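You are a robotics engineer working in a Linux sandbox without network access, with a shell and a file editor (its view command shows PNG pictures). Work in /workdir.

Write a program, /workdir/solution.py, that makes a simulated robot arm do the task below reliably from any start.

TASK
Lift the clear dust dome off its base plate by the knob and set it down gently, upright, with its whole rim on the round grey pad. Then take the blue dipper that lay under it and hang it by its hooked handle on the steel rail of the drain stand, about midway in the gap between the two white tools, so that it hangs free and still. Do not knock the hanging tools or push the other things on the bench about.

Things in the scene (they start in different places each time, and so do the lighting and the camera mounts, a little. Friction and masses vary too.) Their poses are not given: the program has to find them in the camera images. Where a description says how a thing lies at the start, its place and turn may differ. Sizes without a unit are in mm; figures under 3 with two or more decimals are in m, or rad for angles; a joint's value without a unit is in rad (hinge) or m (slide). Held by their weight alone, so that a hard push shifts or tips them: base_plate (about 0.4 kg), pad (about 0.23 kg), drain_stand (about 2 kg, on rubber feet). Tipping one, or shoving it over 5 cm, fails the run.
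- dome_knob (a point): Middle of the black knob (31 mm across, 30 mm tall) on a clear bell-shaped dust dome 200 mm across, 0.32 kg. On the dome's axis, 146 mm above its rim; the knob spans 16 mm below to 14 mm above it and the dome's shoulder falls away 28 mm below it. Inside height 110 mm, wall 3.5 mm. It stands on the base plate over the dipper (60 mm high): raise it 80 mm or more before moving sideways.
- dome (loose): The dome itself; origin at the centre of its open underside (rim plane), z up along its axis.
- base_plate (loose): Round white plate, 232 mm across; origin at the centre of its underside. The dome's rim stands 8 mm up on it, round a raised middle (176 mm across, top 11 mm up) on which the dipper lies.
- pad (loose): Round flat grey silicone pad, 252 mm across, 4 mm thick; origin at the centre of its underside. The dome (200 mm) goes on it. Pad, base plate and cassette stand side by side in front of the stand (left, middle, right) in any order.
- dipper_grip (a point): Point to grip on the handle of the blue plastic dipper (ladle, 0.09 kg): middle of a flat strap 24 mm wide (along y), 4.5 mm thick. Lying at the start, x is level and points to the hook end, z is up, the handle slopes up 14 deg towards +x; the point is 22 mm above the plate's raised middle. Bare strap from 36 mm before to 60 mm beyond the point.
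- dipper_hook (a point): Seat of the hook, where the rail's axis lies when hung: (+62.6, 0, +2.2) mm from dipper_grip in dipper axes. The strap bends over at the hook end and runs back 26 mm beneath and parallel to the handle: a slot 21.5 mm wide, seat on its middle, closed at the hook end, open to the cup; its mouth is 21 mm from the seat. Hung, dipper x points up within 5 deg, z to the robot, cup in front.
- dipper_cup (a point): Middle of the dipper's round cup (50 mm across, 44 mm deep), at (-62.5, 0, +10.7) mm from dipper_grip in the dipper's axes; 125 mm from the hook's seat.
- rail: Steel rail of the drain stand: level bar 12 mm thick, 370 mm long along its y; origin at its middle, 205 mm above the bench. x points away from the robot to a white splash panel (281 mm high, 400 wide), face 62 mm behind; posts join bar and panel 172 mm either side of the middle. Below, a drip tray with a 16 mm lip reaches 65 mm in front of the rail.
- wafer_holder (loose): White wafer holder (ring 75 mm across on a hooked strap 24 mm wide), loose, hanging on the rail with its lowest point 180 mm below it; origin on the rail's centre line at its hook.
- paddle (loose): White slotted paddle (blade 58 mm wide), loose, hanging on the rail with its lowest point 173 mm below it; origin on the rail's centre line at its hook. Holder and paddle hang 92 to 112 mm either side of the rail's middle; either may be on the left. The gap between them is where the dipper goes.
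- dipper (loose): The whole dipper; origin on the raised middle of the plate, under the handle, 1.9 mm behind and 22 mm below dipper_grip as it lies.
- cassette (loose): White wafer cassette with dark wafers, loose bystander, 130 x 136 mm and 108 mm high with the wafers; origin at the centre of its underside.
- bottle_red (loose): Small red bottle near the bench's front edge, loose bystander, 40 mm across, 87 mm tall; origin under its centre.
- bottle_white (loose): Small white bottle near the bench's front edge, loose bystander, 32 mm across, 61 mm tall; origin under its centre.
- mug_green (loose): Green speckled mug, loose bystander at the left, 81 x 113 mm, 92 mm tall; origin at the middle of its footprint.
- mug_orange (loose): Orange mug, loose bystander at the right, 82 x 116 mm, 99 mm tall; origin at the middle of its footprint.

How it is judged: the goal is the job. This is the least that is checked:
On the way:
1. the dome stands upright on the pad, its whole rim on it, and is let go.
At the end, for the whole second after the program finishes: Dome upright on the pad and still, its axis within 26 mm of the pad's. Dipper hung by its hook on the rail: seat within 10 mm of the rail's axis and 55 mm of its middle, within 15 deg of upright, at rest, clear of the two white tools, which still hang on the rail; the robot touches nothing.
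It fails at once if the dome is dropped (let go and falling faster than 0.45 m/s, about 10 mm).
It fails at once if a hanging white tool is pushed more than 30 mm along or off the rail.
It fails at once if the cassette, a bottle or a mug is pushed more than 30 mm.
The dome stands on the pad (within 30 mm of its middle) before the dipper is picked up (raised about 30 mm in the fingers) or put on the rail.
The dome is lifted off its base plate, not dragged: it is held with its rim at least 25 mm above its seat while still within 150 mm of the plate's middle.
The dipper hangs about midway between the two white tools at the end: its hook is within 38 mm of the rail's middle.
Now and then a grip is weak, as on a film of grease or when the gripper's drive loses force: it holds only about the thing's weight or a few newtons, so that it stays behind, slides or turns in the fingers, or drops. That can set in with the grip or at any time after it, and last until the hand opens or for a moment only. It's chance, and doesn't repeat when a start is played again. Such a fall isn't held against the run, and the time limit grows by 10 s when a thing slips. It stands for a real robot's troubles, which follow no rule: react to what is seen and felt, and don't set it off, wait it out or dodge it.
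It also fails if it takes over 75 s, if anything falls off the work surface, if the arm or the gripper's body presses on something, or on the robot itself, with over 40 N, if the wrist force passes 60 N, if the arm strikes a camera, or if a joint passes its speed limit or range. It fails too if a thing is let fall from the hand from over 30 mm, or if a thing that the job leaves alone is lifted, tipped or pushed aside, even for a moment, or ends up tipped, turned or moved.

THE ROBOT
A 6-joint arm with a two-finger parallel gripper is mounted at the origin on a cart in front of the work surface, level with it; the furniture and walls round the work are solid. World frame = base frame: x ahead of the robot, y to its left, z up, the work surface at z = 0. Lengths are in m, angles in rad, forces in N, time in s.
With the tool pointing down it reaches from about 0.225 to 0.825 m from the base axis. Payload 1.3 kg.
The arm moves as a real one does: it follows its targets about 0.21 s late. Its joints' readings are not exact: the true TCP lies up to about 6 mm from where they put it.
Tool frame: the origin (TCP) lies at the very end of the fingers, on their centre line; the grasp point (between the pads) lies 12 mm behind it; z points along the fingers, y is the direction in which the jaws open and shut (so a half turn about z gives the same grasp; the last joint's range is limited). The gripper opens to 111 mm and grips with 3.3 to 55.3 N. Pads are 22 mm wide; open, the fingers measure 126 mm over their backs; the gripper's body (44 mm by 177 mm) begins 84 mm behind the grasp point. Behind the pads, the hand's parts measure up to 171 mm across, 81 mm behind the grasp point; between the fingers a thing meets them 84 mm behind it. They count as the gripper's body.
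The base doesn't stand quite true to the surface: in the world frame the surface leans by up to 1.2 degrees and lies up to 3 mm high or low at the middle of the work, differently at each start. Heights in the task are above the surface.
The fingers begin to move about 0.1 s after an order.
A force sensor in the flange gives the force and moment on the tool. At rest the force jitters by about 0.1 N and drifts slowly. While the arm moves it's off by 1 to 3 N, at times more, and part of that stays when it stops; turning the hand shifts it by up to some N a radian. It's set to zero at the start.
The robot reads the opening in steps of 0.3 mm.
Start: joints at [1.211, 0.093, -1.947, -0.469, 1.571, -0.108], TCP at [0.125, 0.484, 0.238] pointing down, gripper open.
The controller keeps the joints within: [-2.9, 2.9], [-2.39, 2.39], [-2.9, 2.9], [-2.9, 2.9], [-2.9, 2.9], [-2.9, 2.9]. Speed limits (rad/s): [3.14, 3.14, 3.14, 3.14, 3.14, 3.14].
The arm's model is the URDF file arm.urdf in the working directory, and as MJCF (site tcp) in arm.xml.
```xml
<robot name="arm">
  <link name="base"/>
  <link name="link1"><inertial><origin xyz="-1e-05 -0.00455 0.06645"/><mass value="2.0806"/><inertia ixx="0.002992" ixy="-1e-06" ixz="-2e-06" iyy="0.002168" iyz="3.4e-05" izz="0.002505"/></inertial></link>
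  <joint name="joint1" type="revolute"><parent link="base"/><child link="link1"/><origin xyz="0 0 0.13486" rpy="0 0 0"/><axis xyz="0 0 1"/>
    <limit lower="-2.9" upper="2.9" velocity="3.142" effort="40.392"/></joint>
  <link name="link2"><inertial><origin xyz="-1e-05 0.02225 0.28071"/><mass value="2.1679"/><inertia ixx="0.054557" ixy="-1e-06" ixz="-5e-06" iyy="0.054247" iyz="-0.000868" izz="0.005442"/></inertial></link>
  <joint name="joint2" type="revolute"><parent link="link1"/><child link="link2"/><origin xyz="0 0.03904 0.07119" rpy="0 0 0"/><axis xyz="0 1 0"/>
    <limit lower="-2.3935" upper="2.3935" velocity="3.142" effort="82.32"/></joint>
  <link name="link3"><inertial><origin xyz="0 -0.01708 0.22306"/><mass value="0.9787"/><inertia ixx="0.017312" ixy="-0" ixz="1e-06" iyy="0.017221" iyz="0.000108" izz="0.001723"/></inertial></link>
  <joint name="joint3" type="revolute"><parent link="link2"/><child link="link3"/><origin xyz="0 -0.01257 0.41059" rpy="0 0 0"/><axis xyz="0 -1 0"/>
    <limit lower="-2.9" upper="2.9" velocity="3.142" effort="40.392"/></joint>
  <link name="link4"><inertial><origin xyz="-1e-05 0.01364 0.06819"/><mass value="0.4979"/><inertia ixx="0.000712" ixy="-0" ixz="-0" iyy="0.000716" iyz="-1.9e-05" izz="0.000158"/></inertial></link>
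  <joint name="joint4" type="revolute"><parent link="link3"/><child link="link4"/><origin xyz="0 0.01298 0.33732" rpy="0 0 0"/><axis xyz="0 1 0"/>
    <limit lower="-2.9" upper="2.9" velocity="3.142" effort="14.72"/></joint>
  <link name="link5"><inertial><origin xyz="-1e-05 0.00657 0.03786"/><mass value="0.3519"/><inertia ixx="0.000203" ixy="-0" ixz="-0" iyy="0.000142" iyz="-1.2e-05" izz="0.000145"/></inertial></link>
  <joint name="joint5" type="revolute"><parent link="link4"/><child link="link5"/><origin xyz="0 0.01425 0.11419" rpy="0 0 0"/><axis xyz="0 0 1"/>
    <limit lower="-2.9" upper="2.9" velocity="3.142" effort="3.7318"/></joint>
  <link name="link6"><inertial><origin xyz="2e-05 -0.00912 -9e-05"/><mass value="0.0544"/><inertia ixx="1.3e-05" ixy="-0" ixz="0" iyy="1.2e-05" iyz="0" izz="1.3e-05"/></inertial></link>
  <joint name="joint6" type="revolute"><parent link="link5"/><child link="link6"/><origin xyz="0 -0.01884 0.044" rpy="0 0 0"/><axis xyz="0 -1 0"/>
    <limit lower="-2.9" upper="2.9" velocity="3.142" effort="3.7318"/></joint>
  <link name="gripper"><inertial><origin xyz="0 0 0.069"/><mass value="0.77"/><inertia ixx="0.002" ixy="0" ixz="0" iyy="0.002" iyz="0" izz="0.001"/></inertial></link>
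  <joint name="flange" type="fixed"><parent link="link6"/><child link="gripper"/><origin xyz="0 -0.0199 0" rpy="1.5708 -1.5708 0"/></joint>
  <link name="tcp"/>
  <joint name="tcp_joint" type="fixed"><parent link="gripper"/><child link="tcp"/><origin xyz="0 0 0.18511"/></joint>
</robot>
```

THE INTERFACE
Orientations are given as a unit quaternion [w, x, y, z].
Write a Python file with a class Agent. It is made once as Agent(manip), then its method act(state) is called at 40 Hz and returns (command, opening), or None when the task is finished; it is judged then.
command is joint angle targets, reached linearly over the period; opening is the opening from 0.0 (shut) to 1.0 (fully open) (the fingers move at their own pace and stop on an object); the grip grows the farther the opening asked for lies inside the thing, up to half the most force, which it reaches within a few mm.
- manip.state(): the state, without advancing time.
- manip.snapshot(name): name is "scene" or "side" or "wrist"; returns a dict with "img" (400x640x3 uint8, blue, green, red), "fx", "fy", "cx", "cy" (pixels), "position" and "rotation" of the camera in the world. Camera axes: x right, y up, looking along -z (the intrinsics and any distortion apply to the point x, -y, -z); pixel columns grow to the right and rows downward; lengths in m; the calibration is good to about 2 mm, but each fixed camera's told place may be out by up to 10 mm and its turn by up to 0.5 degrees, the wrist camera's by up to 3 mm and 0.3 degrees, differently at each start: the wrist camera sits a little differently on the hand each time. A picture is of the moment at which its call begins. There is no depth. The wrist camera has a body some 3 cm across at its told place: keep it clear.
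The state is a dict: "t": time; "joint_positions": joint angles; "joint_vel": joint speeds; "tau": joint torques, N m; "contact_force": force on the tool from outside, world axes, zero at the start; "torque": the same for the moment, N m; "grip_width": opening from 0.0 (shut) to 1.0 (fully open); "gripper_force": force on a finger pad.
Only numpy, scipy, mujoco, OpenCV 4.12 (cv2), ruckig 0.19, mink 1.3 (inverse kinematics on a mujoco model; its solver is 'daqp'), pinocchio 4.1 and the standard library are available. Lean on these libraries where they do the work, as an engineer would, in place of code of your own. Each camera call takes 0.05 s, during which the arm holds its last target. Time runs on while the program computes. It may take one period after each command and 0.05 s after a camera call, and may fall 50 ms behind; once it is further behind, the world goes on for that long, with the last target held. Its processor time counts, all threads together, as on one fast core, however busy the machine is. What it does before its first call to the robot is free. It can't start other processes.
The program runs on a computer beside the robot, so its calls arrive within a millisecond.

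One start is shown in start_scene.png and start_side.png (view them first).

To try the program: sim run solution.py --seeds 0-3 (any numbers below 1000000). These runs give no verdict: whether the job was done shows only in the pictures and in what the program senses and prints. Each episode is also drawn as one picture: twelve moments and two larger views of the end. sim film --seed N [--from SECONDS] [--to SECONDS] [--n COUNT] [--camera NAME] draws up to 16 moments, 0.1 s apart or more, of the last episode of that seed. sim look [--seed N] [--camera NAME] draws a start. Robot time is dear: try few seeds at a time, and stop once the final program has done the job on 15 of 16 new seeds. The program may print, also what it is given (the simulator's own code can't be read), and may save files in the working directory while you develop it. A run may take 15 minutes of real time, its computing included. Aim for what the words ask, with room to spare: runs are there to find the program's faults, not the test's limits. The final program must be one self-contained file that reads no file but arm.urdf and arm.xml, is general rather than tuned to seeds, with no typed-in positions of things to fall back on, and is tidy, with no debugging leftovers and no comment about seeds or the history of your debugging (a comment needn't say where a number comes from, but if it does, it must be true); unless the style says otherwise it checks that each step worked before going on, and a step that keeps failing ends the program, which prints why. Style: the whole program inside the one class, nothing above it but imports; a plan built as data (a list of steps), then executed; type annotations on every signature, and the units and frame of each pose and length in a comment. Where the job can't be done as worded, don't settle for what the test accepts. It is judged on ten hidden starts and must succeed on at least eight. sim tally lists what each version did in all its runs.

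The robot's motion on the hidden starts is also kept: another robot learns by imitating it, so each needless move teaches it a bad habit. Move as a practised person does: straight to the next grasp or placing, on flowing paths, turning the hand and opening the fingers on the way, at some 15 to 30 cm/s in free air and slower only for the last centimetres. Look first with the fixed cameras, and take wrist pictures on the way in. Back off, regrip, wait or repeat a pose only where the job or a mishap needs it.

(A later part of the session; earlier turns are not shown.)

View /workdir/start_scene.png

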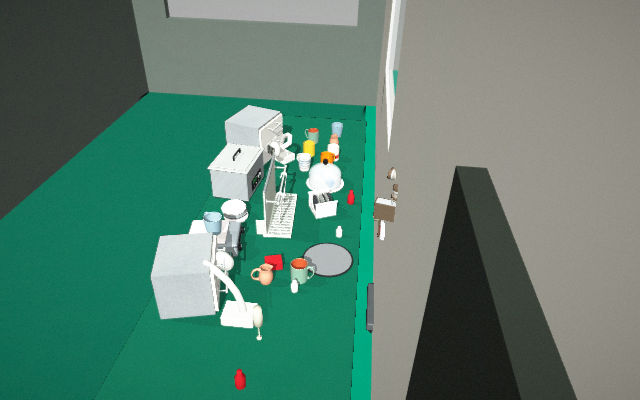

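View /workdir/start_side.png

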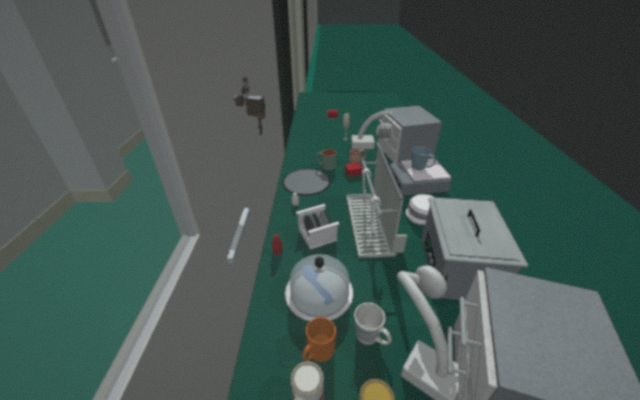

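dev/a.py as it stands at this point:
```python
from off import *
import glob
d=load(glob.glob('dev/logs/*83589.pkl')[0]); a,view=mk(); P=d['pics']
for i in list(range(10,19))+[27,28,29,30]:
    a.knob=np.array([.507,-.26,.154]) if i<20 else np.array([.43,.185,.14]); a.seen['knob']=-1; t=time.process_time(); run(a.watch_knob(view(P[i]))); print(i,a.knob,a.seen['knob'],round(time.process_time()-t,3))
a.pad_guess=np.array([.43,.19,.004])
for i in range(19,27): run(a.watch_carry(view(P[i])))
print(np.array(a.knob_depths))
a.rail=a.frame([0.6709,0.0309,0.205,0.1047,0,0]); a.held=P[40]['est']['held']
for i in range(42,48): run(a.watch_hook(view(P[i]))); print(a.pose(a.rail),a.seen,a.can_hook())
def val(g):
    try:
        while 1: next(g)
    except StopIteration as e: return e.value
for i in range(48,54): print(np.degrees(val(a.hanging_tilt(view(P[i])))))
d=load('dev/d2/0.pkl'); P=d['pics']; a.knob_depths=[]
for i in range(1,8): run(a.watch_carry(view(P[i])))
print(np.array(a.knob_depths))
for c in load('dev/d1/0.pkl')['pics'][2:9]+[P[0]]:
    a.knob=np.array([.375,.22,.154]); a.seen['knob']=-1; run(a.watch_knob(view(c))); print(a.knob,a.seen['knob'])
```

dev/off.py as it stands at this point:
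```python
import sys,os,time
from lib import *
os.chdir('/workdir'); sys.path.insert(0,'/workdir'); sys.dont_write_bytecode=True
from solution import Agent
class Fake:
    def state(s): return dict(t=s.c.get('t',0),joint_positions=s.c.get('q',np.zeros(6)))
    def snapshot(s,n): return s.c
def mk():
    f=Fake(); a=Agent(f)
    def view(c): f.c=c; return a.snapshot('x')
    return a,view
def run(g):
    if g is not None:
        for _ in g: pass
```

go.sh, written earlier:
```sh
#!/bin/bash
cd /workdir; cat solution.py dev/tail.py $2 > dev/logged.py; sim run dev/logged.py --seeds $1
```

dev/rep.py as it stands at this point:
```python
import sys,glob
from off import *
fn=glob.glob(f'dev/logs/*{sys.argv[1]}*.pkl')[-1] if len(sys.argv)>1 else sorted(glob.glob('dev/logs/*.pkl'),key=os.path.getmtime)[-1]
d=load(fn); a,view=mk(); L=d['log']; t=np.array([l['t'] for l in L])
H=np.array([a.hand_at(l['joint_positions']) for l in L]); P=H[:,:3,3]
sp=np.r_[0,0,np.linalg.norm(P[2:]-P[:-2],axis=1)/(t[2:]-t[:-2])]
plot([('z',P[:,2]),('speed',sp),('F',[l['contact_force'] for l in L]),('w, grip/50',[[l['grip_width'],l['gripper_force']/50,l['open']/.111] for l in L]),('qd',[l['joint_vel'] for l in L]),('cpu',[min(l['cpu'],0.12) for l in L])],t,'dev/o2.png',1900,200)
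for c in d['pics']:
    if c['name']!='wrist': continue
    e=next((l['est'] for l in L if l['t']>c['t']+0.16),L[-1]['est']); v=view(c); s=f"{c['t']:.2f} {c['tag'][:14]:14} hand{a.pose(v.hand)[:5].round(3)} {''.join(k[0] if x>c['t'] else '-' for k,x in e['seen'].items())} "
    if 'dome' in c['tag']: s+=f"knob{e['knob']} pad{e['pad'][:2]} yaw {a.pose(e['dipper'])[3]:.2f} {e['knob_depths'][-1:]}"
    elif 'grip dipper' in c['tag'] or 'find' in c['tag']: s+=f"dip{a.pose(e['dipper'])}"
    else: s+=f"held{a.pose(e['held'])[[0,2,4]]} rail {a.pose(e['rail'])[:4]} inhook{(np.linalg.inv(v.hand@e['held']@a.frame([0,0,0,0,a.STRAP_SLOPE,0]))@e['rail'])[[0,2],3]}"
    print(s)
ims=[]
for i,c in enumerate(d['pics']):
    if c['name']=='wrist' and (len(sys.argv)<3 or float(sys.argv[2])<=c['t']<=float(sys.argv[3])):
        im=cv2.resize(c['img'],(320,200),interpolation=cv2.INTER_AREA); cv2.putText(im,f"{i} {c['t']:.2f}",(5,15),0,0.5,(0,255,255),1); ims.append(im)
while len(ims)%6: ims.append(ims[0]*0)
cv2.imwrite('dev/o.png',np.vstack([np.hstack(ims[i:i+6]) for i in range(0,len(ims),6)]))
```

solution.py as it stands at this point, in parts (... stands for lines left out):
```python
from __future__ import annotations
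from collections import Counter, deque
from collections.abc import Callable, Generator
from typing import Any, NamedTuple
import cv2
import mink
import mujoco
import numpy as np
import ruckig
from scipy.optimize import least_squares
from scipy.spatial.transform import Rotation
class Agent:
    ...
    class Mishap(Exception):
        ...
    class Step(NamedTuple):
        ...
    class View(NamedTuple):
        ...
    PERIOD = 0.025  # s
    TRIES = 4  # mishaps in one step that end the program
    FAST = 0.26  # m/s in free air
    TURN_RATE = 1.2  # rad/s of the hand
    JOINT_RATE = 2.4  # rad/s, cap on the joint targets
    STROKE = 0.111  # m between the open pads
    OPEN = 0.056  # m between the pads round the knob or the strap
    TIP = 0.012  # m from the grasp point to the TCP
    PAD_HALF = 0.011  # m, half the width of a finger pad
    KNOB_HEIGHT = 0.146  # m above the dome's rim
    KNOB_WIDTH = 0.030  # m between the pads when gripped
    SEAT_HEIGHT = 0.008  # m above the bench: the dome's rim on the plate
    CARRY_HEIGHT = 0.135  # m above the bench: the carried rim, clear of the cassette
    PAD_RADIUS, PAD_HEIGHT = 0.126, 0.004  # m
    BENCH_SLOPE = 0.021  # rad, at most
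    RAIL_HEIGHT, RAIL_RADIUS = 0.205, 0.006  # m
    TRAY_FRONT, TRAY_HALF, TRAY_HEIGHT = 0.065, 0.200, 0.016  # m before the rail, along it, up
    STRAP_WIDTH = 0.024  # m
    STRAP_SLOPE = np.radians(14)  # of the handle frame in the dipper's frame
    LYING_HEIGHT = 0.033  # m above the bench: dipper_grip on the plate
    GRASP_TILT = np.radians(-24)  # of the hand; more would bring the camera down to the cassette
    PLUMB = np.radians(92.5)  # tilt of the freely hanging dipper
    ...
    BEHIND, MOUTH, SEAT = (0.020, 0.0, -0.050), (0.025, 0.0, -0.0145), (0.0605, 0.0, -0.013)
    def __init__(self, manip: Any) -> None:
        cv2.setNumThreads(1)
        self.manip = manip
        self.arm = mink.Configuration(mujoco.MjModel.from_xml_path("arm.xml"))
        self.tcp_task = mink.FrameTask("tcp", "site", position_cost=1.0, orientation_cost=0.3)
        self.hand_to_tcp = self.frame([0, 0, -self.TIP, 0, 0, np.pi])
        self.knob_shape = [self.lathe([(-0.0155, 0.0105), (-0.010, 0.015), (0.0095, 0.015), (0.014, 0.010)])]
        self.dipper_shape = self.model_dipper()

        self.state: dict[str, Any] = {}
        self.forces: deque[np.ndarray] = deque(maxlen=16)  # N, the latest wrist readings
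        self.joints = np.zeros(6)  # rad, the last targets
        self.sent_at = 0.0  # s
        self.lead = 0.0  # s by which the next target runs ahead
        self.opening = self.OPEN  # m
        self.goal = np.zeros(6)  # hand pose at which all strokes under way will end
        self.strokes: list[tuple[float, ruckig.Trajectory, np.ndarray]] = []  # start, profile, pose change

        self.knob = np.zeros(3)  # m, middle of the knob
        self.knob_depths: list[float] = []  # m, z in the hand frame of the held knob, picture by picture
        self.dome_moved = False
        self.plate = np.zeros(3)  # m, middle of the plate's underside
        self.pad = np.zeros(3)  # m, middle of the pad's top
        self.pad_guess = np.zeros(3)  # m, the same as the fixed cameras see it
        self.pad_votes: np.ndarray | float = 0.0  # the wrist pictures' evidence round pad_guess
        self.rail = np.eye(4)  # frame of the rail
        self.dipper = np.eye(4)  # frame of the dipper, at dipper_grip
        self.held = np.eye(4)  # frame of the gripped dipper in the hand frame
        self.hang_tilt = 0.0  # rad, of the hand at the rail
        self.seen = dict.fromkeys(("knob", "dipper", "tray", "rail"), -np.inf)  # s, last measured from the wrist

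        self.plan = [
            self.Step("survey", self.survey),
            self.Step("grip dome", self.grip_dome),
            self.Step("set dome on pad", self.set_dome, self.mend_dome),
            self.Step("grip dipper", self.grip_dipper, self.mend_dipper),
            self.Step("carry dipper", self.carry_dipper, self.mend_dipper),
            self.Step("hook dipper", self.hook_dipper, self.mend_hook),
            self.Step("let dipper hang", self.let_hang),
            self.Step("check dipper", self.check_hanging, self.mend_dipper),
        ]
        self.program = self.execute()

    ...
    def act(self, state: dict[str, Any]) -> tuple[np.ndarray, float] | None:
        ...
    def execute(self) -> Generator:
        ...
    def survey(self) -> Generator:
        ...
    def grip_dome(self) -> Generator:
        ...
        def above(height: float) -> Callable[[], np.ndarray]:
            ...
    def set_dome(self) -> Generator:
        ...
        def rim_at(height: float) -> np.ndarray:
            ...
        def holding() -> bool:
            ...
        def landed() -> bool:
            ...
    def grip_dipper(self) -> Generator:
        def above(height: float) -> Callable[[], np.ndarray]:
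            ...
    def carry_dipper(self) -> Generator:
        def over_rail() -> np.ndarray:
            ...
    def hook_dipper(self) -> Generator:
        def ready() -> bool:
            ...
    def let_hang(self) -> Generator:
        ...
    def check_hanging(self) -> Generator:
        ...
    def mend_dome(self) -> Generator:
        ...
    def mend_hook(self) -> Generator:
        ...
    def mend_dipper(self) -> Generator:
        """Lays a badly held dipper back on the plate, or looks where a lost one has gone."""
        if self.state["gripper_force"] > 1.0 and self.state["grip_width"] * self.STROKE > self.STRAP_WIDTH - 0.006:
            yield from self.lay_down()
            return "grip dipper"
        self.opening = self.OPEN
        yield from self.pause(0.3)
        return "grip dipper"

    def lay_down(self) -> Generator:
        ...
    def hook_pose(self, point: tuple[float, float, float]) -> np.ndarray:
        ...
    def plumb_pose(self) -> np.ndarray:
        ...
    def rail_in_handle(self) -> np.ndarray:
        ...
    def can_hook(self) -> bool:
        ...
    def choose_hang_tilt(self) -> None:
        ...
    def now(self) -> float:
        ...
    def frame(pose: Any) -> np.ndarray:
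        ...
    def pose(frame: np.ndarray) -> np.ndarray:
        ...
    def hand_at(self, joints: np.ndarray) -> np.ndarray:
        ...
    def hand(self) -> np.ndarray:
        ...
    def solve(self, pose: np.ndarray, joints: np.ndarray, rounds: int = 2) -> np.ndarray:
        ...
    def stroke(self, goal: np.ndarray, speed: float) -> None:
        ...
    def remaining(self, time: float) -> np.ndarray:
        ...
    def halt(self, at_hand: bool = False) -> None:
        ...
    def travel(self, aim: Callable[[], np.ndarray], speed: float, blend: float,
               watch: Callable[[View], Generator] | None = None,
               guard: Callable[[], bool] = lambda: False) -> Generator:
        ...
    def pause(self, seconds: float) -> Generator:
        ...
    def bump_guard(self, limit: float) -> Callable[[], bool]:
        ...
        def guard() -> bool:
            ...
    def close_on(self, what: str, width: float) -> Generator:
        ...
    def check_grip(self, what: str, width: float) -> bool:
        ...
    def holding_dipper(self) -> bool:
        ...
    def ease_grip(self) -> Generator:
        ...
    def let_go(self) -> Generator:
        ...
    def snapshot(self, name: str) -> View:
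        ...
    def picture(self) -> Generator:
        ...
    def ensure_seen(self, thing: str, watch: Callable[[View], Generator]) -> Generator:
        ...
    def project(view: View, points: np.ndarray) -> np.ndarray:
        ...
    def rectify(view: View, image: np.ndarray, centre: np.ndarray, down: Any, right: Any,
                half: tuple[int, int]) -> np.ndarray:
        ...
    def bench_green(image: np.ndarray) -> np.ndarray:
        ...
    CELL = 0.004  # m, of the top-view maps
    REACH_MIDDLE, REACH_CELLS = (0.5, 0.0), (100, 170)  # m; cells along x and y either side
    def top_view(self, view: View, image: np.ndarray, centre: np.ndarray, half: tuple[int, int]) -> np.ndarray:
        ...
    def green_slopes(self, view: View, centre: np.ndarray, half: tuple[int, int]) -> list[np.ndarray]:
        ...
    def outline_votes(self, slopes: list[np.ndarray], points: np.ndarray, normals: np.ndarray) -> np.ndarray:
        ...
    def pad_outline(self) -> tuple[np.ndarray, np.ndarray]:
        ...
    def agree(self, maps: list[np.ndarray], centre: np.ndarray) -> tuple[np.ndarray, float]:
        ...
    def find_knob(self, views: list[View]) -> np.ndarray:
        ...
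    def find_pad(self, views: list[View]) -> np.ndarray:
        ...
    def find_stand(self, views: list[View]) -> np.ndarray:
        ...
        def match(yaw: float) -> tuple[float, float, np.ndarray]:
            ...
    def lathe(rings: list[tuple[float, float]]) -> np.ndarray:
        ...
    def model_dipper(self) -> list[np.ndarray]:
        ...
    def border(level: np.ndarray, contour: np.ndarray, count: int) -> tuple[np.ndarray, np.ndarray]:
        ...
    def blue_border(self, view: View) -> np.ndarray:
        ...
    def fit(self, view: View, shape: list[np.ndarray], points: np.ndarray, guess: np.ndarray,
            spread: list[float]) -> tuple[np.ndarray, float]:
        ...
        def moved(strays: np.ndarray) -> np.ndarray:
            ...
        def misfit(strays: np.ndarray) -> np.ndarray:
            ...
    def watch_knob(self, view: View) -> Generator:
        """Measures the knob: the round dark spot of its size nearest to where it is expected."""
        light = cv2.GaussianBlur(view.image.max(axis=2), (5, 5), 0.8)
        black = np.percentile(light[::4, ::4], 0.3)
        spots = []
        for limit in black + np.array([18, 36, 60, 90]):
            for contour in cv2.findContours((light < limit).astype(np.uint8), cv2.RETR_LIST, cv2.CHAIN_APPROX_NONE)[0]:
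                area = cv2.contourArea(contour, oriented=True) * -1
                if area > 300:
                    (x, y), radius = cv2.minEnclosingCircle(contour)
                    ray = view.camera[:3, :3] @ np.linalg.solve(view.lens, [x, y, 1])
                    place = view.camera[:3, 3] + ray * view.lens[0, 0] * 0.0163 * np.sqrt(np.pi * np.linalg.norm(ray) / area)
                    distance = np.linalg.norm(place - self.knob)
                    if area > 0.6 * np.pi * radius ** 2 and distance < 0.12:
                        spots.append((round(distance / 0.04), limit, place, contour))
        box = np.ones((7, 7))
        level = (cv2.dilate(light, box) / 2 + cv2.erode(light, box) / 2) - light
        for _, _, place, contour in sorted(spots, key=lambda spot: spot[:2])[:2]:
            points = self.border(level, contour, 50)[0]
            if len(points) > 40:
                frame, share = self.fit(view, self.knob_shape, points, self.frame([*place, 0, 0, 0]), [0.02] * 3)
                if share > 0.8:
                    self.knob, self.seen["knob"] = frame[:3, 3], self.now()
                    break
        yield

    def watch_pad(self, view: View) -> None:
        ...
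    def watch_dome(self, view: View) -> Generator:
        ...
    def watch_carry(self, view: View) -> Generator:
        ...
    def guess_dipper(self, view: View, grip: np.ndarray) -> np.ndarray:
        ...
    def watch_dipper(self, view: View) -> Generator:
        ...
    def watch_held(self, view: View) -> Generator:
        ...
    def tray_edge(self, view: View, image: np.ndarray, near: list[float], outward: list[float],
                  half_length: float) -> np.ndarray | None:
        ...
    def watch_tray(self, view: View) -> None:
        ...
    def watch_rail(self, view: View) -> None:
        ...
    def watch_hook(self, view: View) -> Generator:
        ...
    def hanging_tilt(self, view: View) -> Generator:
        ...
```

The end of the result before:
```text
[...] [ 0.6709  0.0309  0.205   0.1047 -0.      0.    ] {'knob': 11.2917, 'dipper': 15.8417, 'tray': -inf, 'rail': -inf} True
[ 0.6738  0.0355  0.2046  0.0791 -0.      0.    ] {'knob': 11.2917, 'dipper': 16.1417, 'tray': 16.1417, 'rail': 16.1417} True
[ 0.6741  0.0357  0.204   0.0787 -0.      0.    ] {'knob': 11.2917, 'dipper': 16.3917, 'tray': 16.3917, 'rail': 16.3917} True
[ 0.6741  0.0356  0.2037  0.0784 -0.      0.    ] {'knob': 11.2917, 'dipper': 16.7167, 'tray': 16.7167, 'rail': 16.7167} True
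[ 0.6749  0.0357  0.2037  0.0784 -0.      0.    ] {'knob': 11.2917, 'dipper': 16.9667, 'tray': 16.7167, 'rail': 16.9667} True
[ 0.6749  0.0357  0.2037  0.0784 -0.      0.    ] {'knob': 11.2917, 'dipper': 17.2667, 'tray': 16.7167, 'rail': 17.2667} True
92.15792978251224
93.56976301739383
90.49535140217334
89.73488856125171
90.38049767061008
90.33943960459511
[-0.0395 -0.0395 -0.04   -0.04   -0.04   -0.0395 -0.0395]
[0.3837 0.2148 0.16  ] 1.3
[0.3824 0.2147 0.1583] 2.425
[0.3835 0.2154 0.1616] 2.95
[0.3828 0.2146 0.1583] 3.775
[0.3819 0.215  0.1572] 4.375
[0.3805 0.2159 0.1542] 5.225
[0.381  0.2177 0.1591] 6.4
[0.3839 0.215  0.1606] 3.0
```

```bash
cd /workdir/dev; OMP_NUM_THREADS=1 OPENBLAS_NUM_THREADS=1 python3 -m cProfile -s tottime a.py | grep -v '^\[' | head -36
```

```text
10 [ 0.507 -0.26   0.154] -1 0.222
11 [ 0.507 -0.26   0.154] -1 0.039
12 [ 0.5026 -0.2621  0.1444] 3.4417 0.077
13 [ 0.5034 -0.2609  0.1505] 3.6667 0.531
14 [ 0.5034 -0.2615  0.15  ] 3.7917 0.215
15 [ 0.5034 -0.2619  0.1498] 3.9167 0.251
16 [ 0.5028 -0.2617  0.1477] 4.1417 0.151
17 [ 0.503  -0.2617  0.1479] 4.4417 0.135
18 [ 0.5026 -0.2613  0.1462] 5.1417 0.129
27 [0.4361 0.1854 0.1518] 10.4667 0.134
28 [0.4359 0.1853 0.1519] 10.6667 0.187
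29 [0.4357 0.1853 0.1514] 10.9667 0.082
30 [0.4348 0.1858 0.1493] 11.2917 0.146
92.15792978251224
93.56976301739383
90.49535140217334
89.73488856125171
90.38049767061008
90.33943960459511
         946271 function calls (928495 primitive calls) in 3.723 seconds

   Ordered by: internal time

   ncalls  tottime  percall  cumtime  percall filename:lineno(function)
      359    2.414    0.007    2.414    0.007 {minEnclosingCircle}
     7417    0.234    0.000    0.234    0.000 {method 'reduce' of 'numpy.ufunc' objects}
     1757    0.072    0.000    0.072    0.000 {built-in method _pickle.load}
     1131    0.067    0.000    0.203    0.000 solution.py:670(misfit)
      566    0.050    0.000    0.050    0.000 {built-in method marshal.loads}
   100/97    0.046    0.000    0.048    0.000 {built-in method _imp.create_dynamic}
   100/62    0.040    0.000    0.259    0.004 {built-in method _imp.exec_dynamic}
       30    0.026    0.001    0.026    0.001 {filter2D}
       42    0.024    0.001    2.743    0.065 solution.py:687(watch_knob)
       96    0.023    0.000    0.023    0.000 {findContours}
     2474    0.020    0.000    0.028    0.000 _index_tricks_impl.py:344(__getitem__)
     1225    0.018    0.000    0.027    0.000 solution.py:348(frame)
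```

```bash
cd /workdir; sed -i 's/cv2.minEnclosingCircle(contour)/cv2.minEnclosingCircle(cv2.convexHull(contour))/; s/area = cv2.contourArea(contour, oriented=True) \* -1/area = -cv2.contourArea(contour, oriented=True)  # negative for holes/' solution.py; cd dev; python3 a.py | head -5; cd ..; dev/go.sh 8-11
cat > dev/sum.py <<'E'
import sys,glob
from off import *
n=int(sys.argv[1]); rows=[]; tr=[]
for fn in sorted(glob.glob('dev/logs/*.pkl'),key=os.path.getmtime)[-n:]:
    d=load(fn); a,view=mk(); L=d['log']; E=L[-1]['est']; S=a.frame([0,0,0,0,a.STRAP_SLOPE,0])
    print(fn[9:-4],f"T={L[-1]['t']:.1f} plate{E['plate'].round(3)} pad{E['pad'][:2].round(3)} padfix{((E['pad']-E['pad_guess'])[:2]*1000).round()} dome-pad{((E['knob']-E['pad'])*1000).round(1)} rail{a.pose(E['rail'])[:4].round(3)} tilt {np.degrees(E['hang_tilt']):.0f} head {np.degrees(a.pose(E['dipper'])[3]):.0f} dz {(E['dipper'][2,3]-E['plate'][2]-.033)*1000:.1f} held{a.pose(E['held'])[[0,2,4]]} cpu {max(l['cpu'] for l in L[1:]):.3f}")
    hk=[l for l in L if l['step'] in('hook dipper','let dipper hang')]
    if hk:
        U=np.array([(np.linalg.inv(a.hand_at(l['joint_positions'])@E['held']@S)@E['rail'])[[0,2],3] for l in hk])*1000; tr.append(U)
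        F=np.array([l['contact_force'] for l in hk]); k=[l['step'] for l in hk].index('let dipper hang') if hk[-1]['step']!='hook dipper' else len(hk)-1
        ins=U[:k+8][(U[:k+8,0]>36)]
        print('    n in slot',ins[:,1].min().round(1) if len(ins) else '',ins[:,1].max().round(1) if len(ins) else '','dF hook',np.abs(F[max(k-30,0):k]-np.median(F[max(k-45,0):k-20],0)).max(0).round(1),'dF pivot',(F[k:]-np.median(F[k-10:k],0)).min(0).round(1),(F[k:]-np.median(F[k-10:k],0)).max(0).round(1),'grip',round(hk[-12]['gripper_force'],1))
    ch=[c for c in d['pics'] if c['tag']=='check dipper']; a.rail=E['rail']; T=[]
    for c in ch:
        g=a.hanging_tilt(view(c))
        try:
            while 1: next(g)
        except StopIteration as e: T.append(None if e.value is None else round(float(np.degrees(e.value)),1))
    print('    hang',T)
    W=[c for c in d['pics'] if c['name']=='wrist']
    pick=lambda tag,i:cv2.resize(([c for c in W if c['tag']==tag] or [W[-1]])[i]['img'],(384,240),interpolation=cv2.INTER_AREA)
    rows.append(np.hstack([pick('grip dome',-1),pick('set dome on pad',-1),pick('grip dipper',-1),pick('hook dipper',-1),pick('',-1)]))
im=np.full((480,1920,3),255,np.uint8); X=lambda U:np.c_[(U[:,0]+20)*7,(5-U[:,1])*7].astype(np.int32)
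cv2.polylines(im,[X(np.array([(-20,0),(60,0),(71.5,-11),(71.5,-15),(60.5,-26),(47.5,-26),(41.4,-30.3)]))],False,(220,220,220),int(16.5*7))
cv2.polylines(im,[X(np.array([(-20,0),(60,0),(71.5,-11),(71.5,-15),(60.5,-26),(47.5,-26),(41.4,-30.3)]))],False,(200,80,0),int(4.5*7))
for i,U in enumerate(tr): cv2.polylines(im,[X(U)],False,[(0,0,255),(0,140,0),(0,0,0),(200,0,200)][i%4],1,cv2.LINE_AA)
cv2.imwrite('dev/o.png',np.vstack(rows+[im]))
E
cd dev; python3 sum.py 4
```

View /workdir/dev/o.png

```text
10 [ 0.507 -0.26   0.154] -1 0.008
11 [ 0.507 -0.26   0.154] -1 0.007
12 [ 0.5026 -0.2621  0.1444] 3.4417 0.011
13 [ 0.5034 -0.2609  0.1505] 3.6667 0.011
14 [ 0.5034 -0.2615  0.15  ] 3.7917 0.01
seed 8: ran (18.12 s, 0.14 s of it while the program computed)
  peaks (forces smoothed over 0.04 s; joint_speed as a share of its limit): {'wrist_N': 12.86, 'joint_speed': 0.48}
  printed:
    log 084019_56094
    Done after 16.8 s.
    survey@0.0 grip dome@0.3 set dome on pad@3.3 grip dipper@7.4 carry dipper@10.3 hook dipper@12.5 let dipper hang@14.1 check dipper@15.3
seed 9: ran (18.04 s, 0.14 s of it while the program computed)
  peaks (forces smoothed over 0.04 s; joint_speed as a share of its limit): {'wrist_N': 10.65, 'joint_speed': 0.57}
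  printed:
    log 084019_42041
    Done after 16.7 s.
    survey@0.0 grip dome@0.3 set dome on pad@3.7 grip dipper@7.8 carry dipper@10.8 hook dipper@12.9 let dipper hang@14.5 check dipper@15.4
seed 10: ran (20.52 s, 0.14 s of it while the program computed)
  peaks (forces smoothed over 0.04 s; joint_speed as a share of its limit): {'wrist_N': 10.0, 'joint_speed': 0.37}
  printed:
    log 084019_14211
    Done after 19.2 s.
    survey@0.0 grip dome@0.3 set dome on pad@4.9 grip dipper@9.0 carry dipper@12.3 hook dipper@14.9 let dipper hang@16.5 check dipper@17.6
seed 11: ran (19.21 s, 0.13 s of it while the program computed)
  peaks (forces smoothed over 0.04 s; joint_speed as a share of its limit): {'wrist_N': 7.52, 'joint_speed': 0.58}
  printed:
    log 084019_93940
    Done after 17.9 s.
    survey@0.0 grip dome@0.3 set dome on pad@4.1 grip dipper@8.6 carry dipper@11.8 hook dipper@13.8 let dipper hang@15.4 check dipper@16.4
seed 8 drawn, picture: /workdir/pics/film_26_8.png
seed 9 drawn, picture: /workdir/pics/film_26_9.png
seed 10 drawn, picture: /workdir/pics/film_26_10.png
seed 11 drawn, picture: /workdir/pics/film_26_11.png
4 run
084019_14211 T=19.2 plate[ 0.417 -0.343 -0.   ] pad[ 0.47 -0.05] padfix[  2. -18.] dome-pad[  2.2   0.6 146.7] rail[ 0.708  0.01   0.201 -0.053] tilt 40 head -76 dz -0.3 held[ 0.0013 -0.0023  0.4114] cpu 0.018
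    n in slot -13.3 -12.3 dF hook [1.5 1.2 1.1] dF pivot [-2.3 -0.9 -0.2] [0.4 0.8 1.6] grip 5.2
    hang [89.6, 90.8, 90.3, 90.4, 90.4, 90.4]
084019_93940 T=17.9 plate[ 0.458 -0.063 -0.018] pad[0.442 0.286] padfix[  2. -10.] dome-pad[  3.2   0.6 142.2] rail[0.679 0.068 0.2   0.002] tilt 46 head 40 dz 12.9 held[0.0008 0.001  0.4258] cpu 0.024
    n in slot -14.3 -13.6 dF hook [1.2 1.4 0.8] dF pivot [-1.  -1.3 -0.6] [1.5 0.5 1.3] grip 5.4
    hang [90.7, 91.4, 91.4, 91.4, 91.4]
084019_56094 T=16.8 plate[ 0.478  0.289 -0.006] pad[0.434 0.001] padfix[-10.   8.] dome-pad[  3.5  -1.4 147.2] rail[ 0.665  0.014  0.203 -0.042] tilt 38 head -2 dz 3.0 held[0.0028 0.0017 0.407 ] cpu 0.020
    n in slot -12.8 -12.5 dF hook [2.  1.6 0.8] dF pivot [-2.  -1.1 -0.8] [1.1 0.6 1.1] grip 5.3
    hang [89.5, 90.5, 90.4, 90.3, 90.3]
084019_42041 T=16.7 plate[0.471 0.028 0.004] pad[ 0.42  -0.269] padfix[ -1. -21.] dome-pad[ -0.9  -2.7 152.1] rail[0.712 0.017 0.201 0.108] tilt 46 head -27 dz -4.4 held[ 0.0024 -0.0005  0.4888] cpu 0.022
    n in slot -14.3 -13.6 dF hook [1.1 1.1 0.8] dF pivot [-2.  -0.4 -0.3] [0.5 1.  1.8] grip 5.2
    hang [90.0, 90.0, 90.0, 90.0]
```

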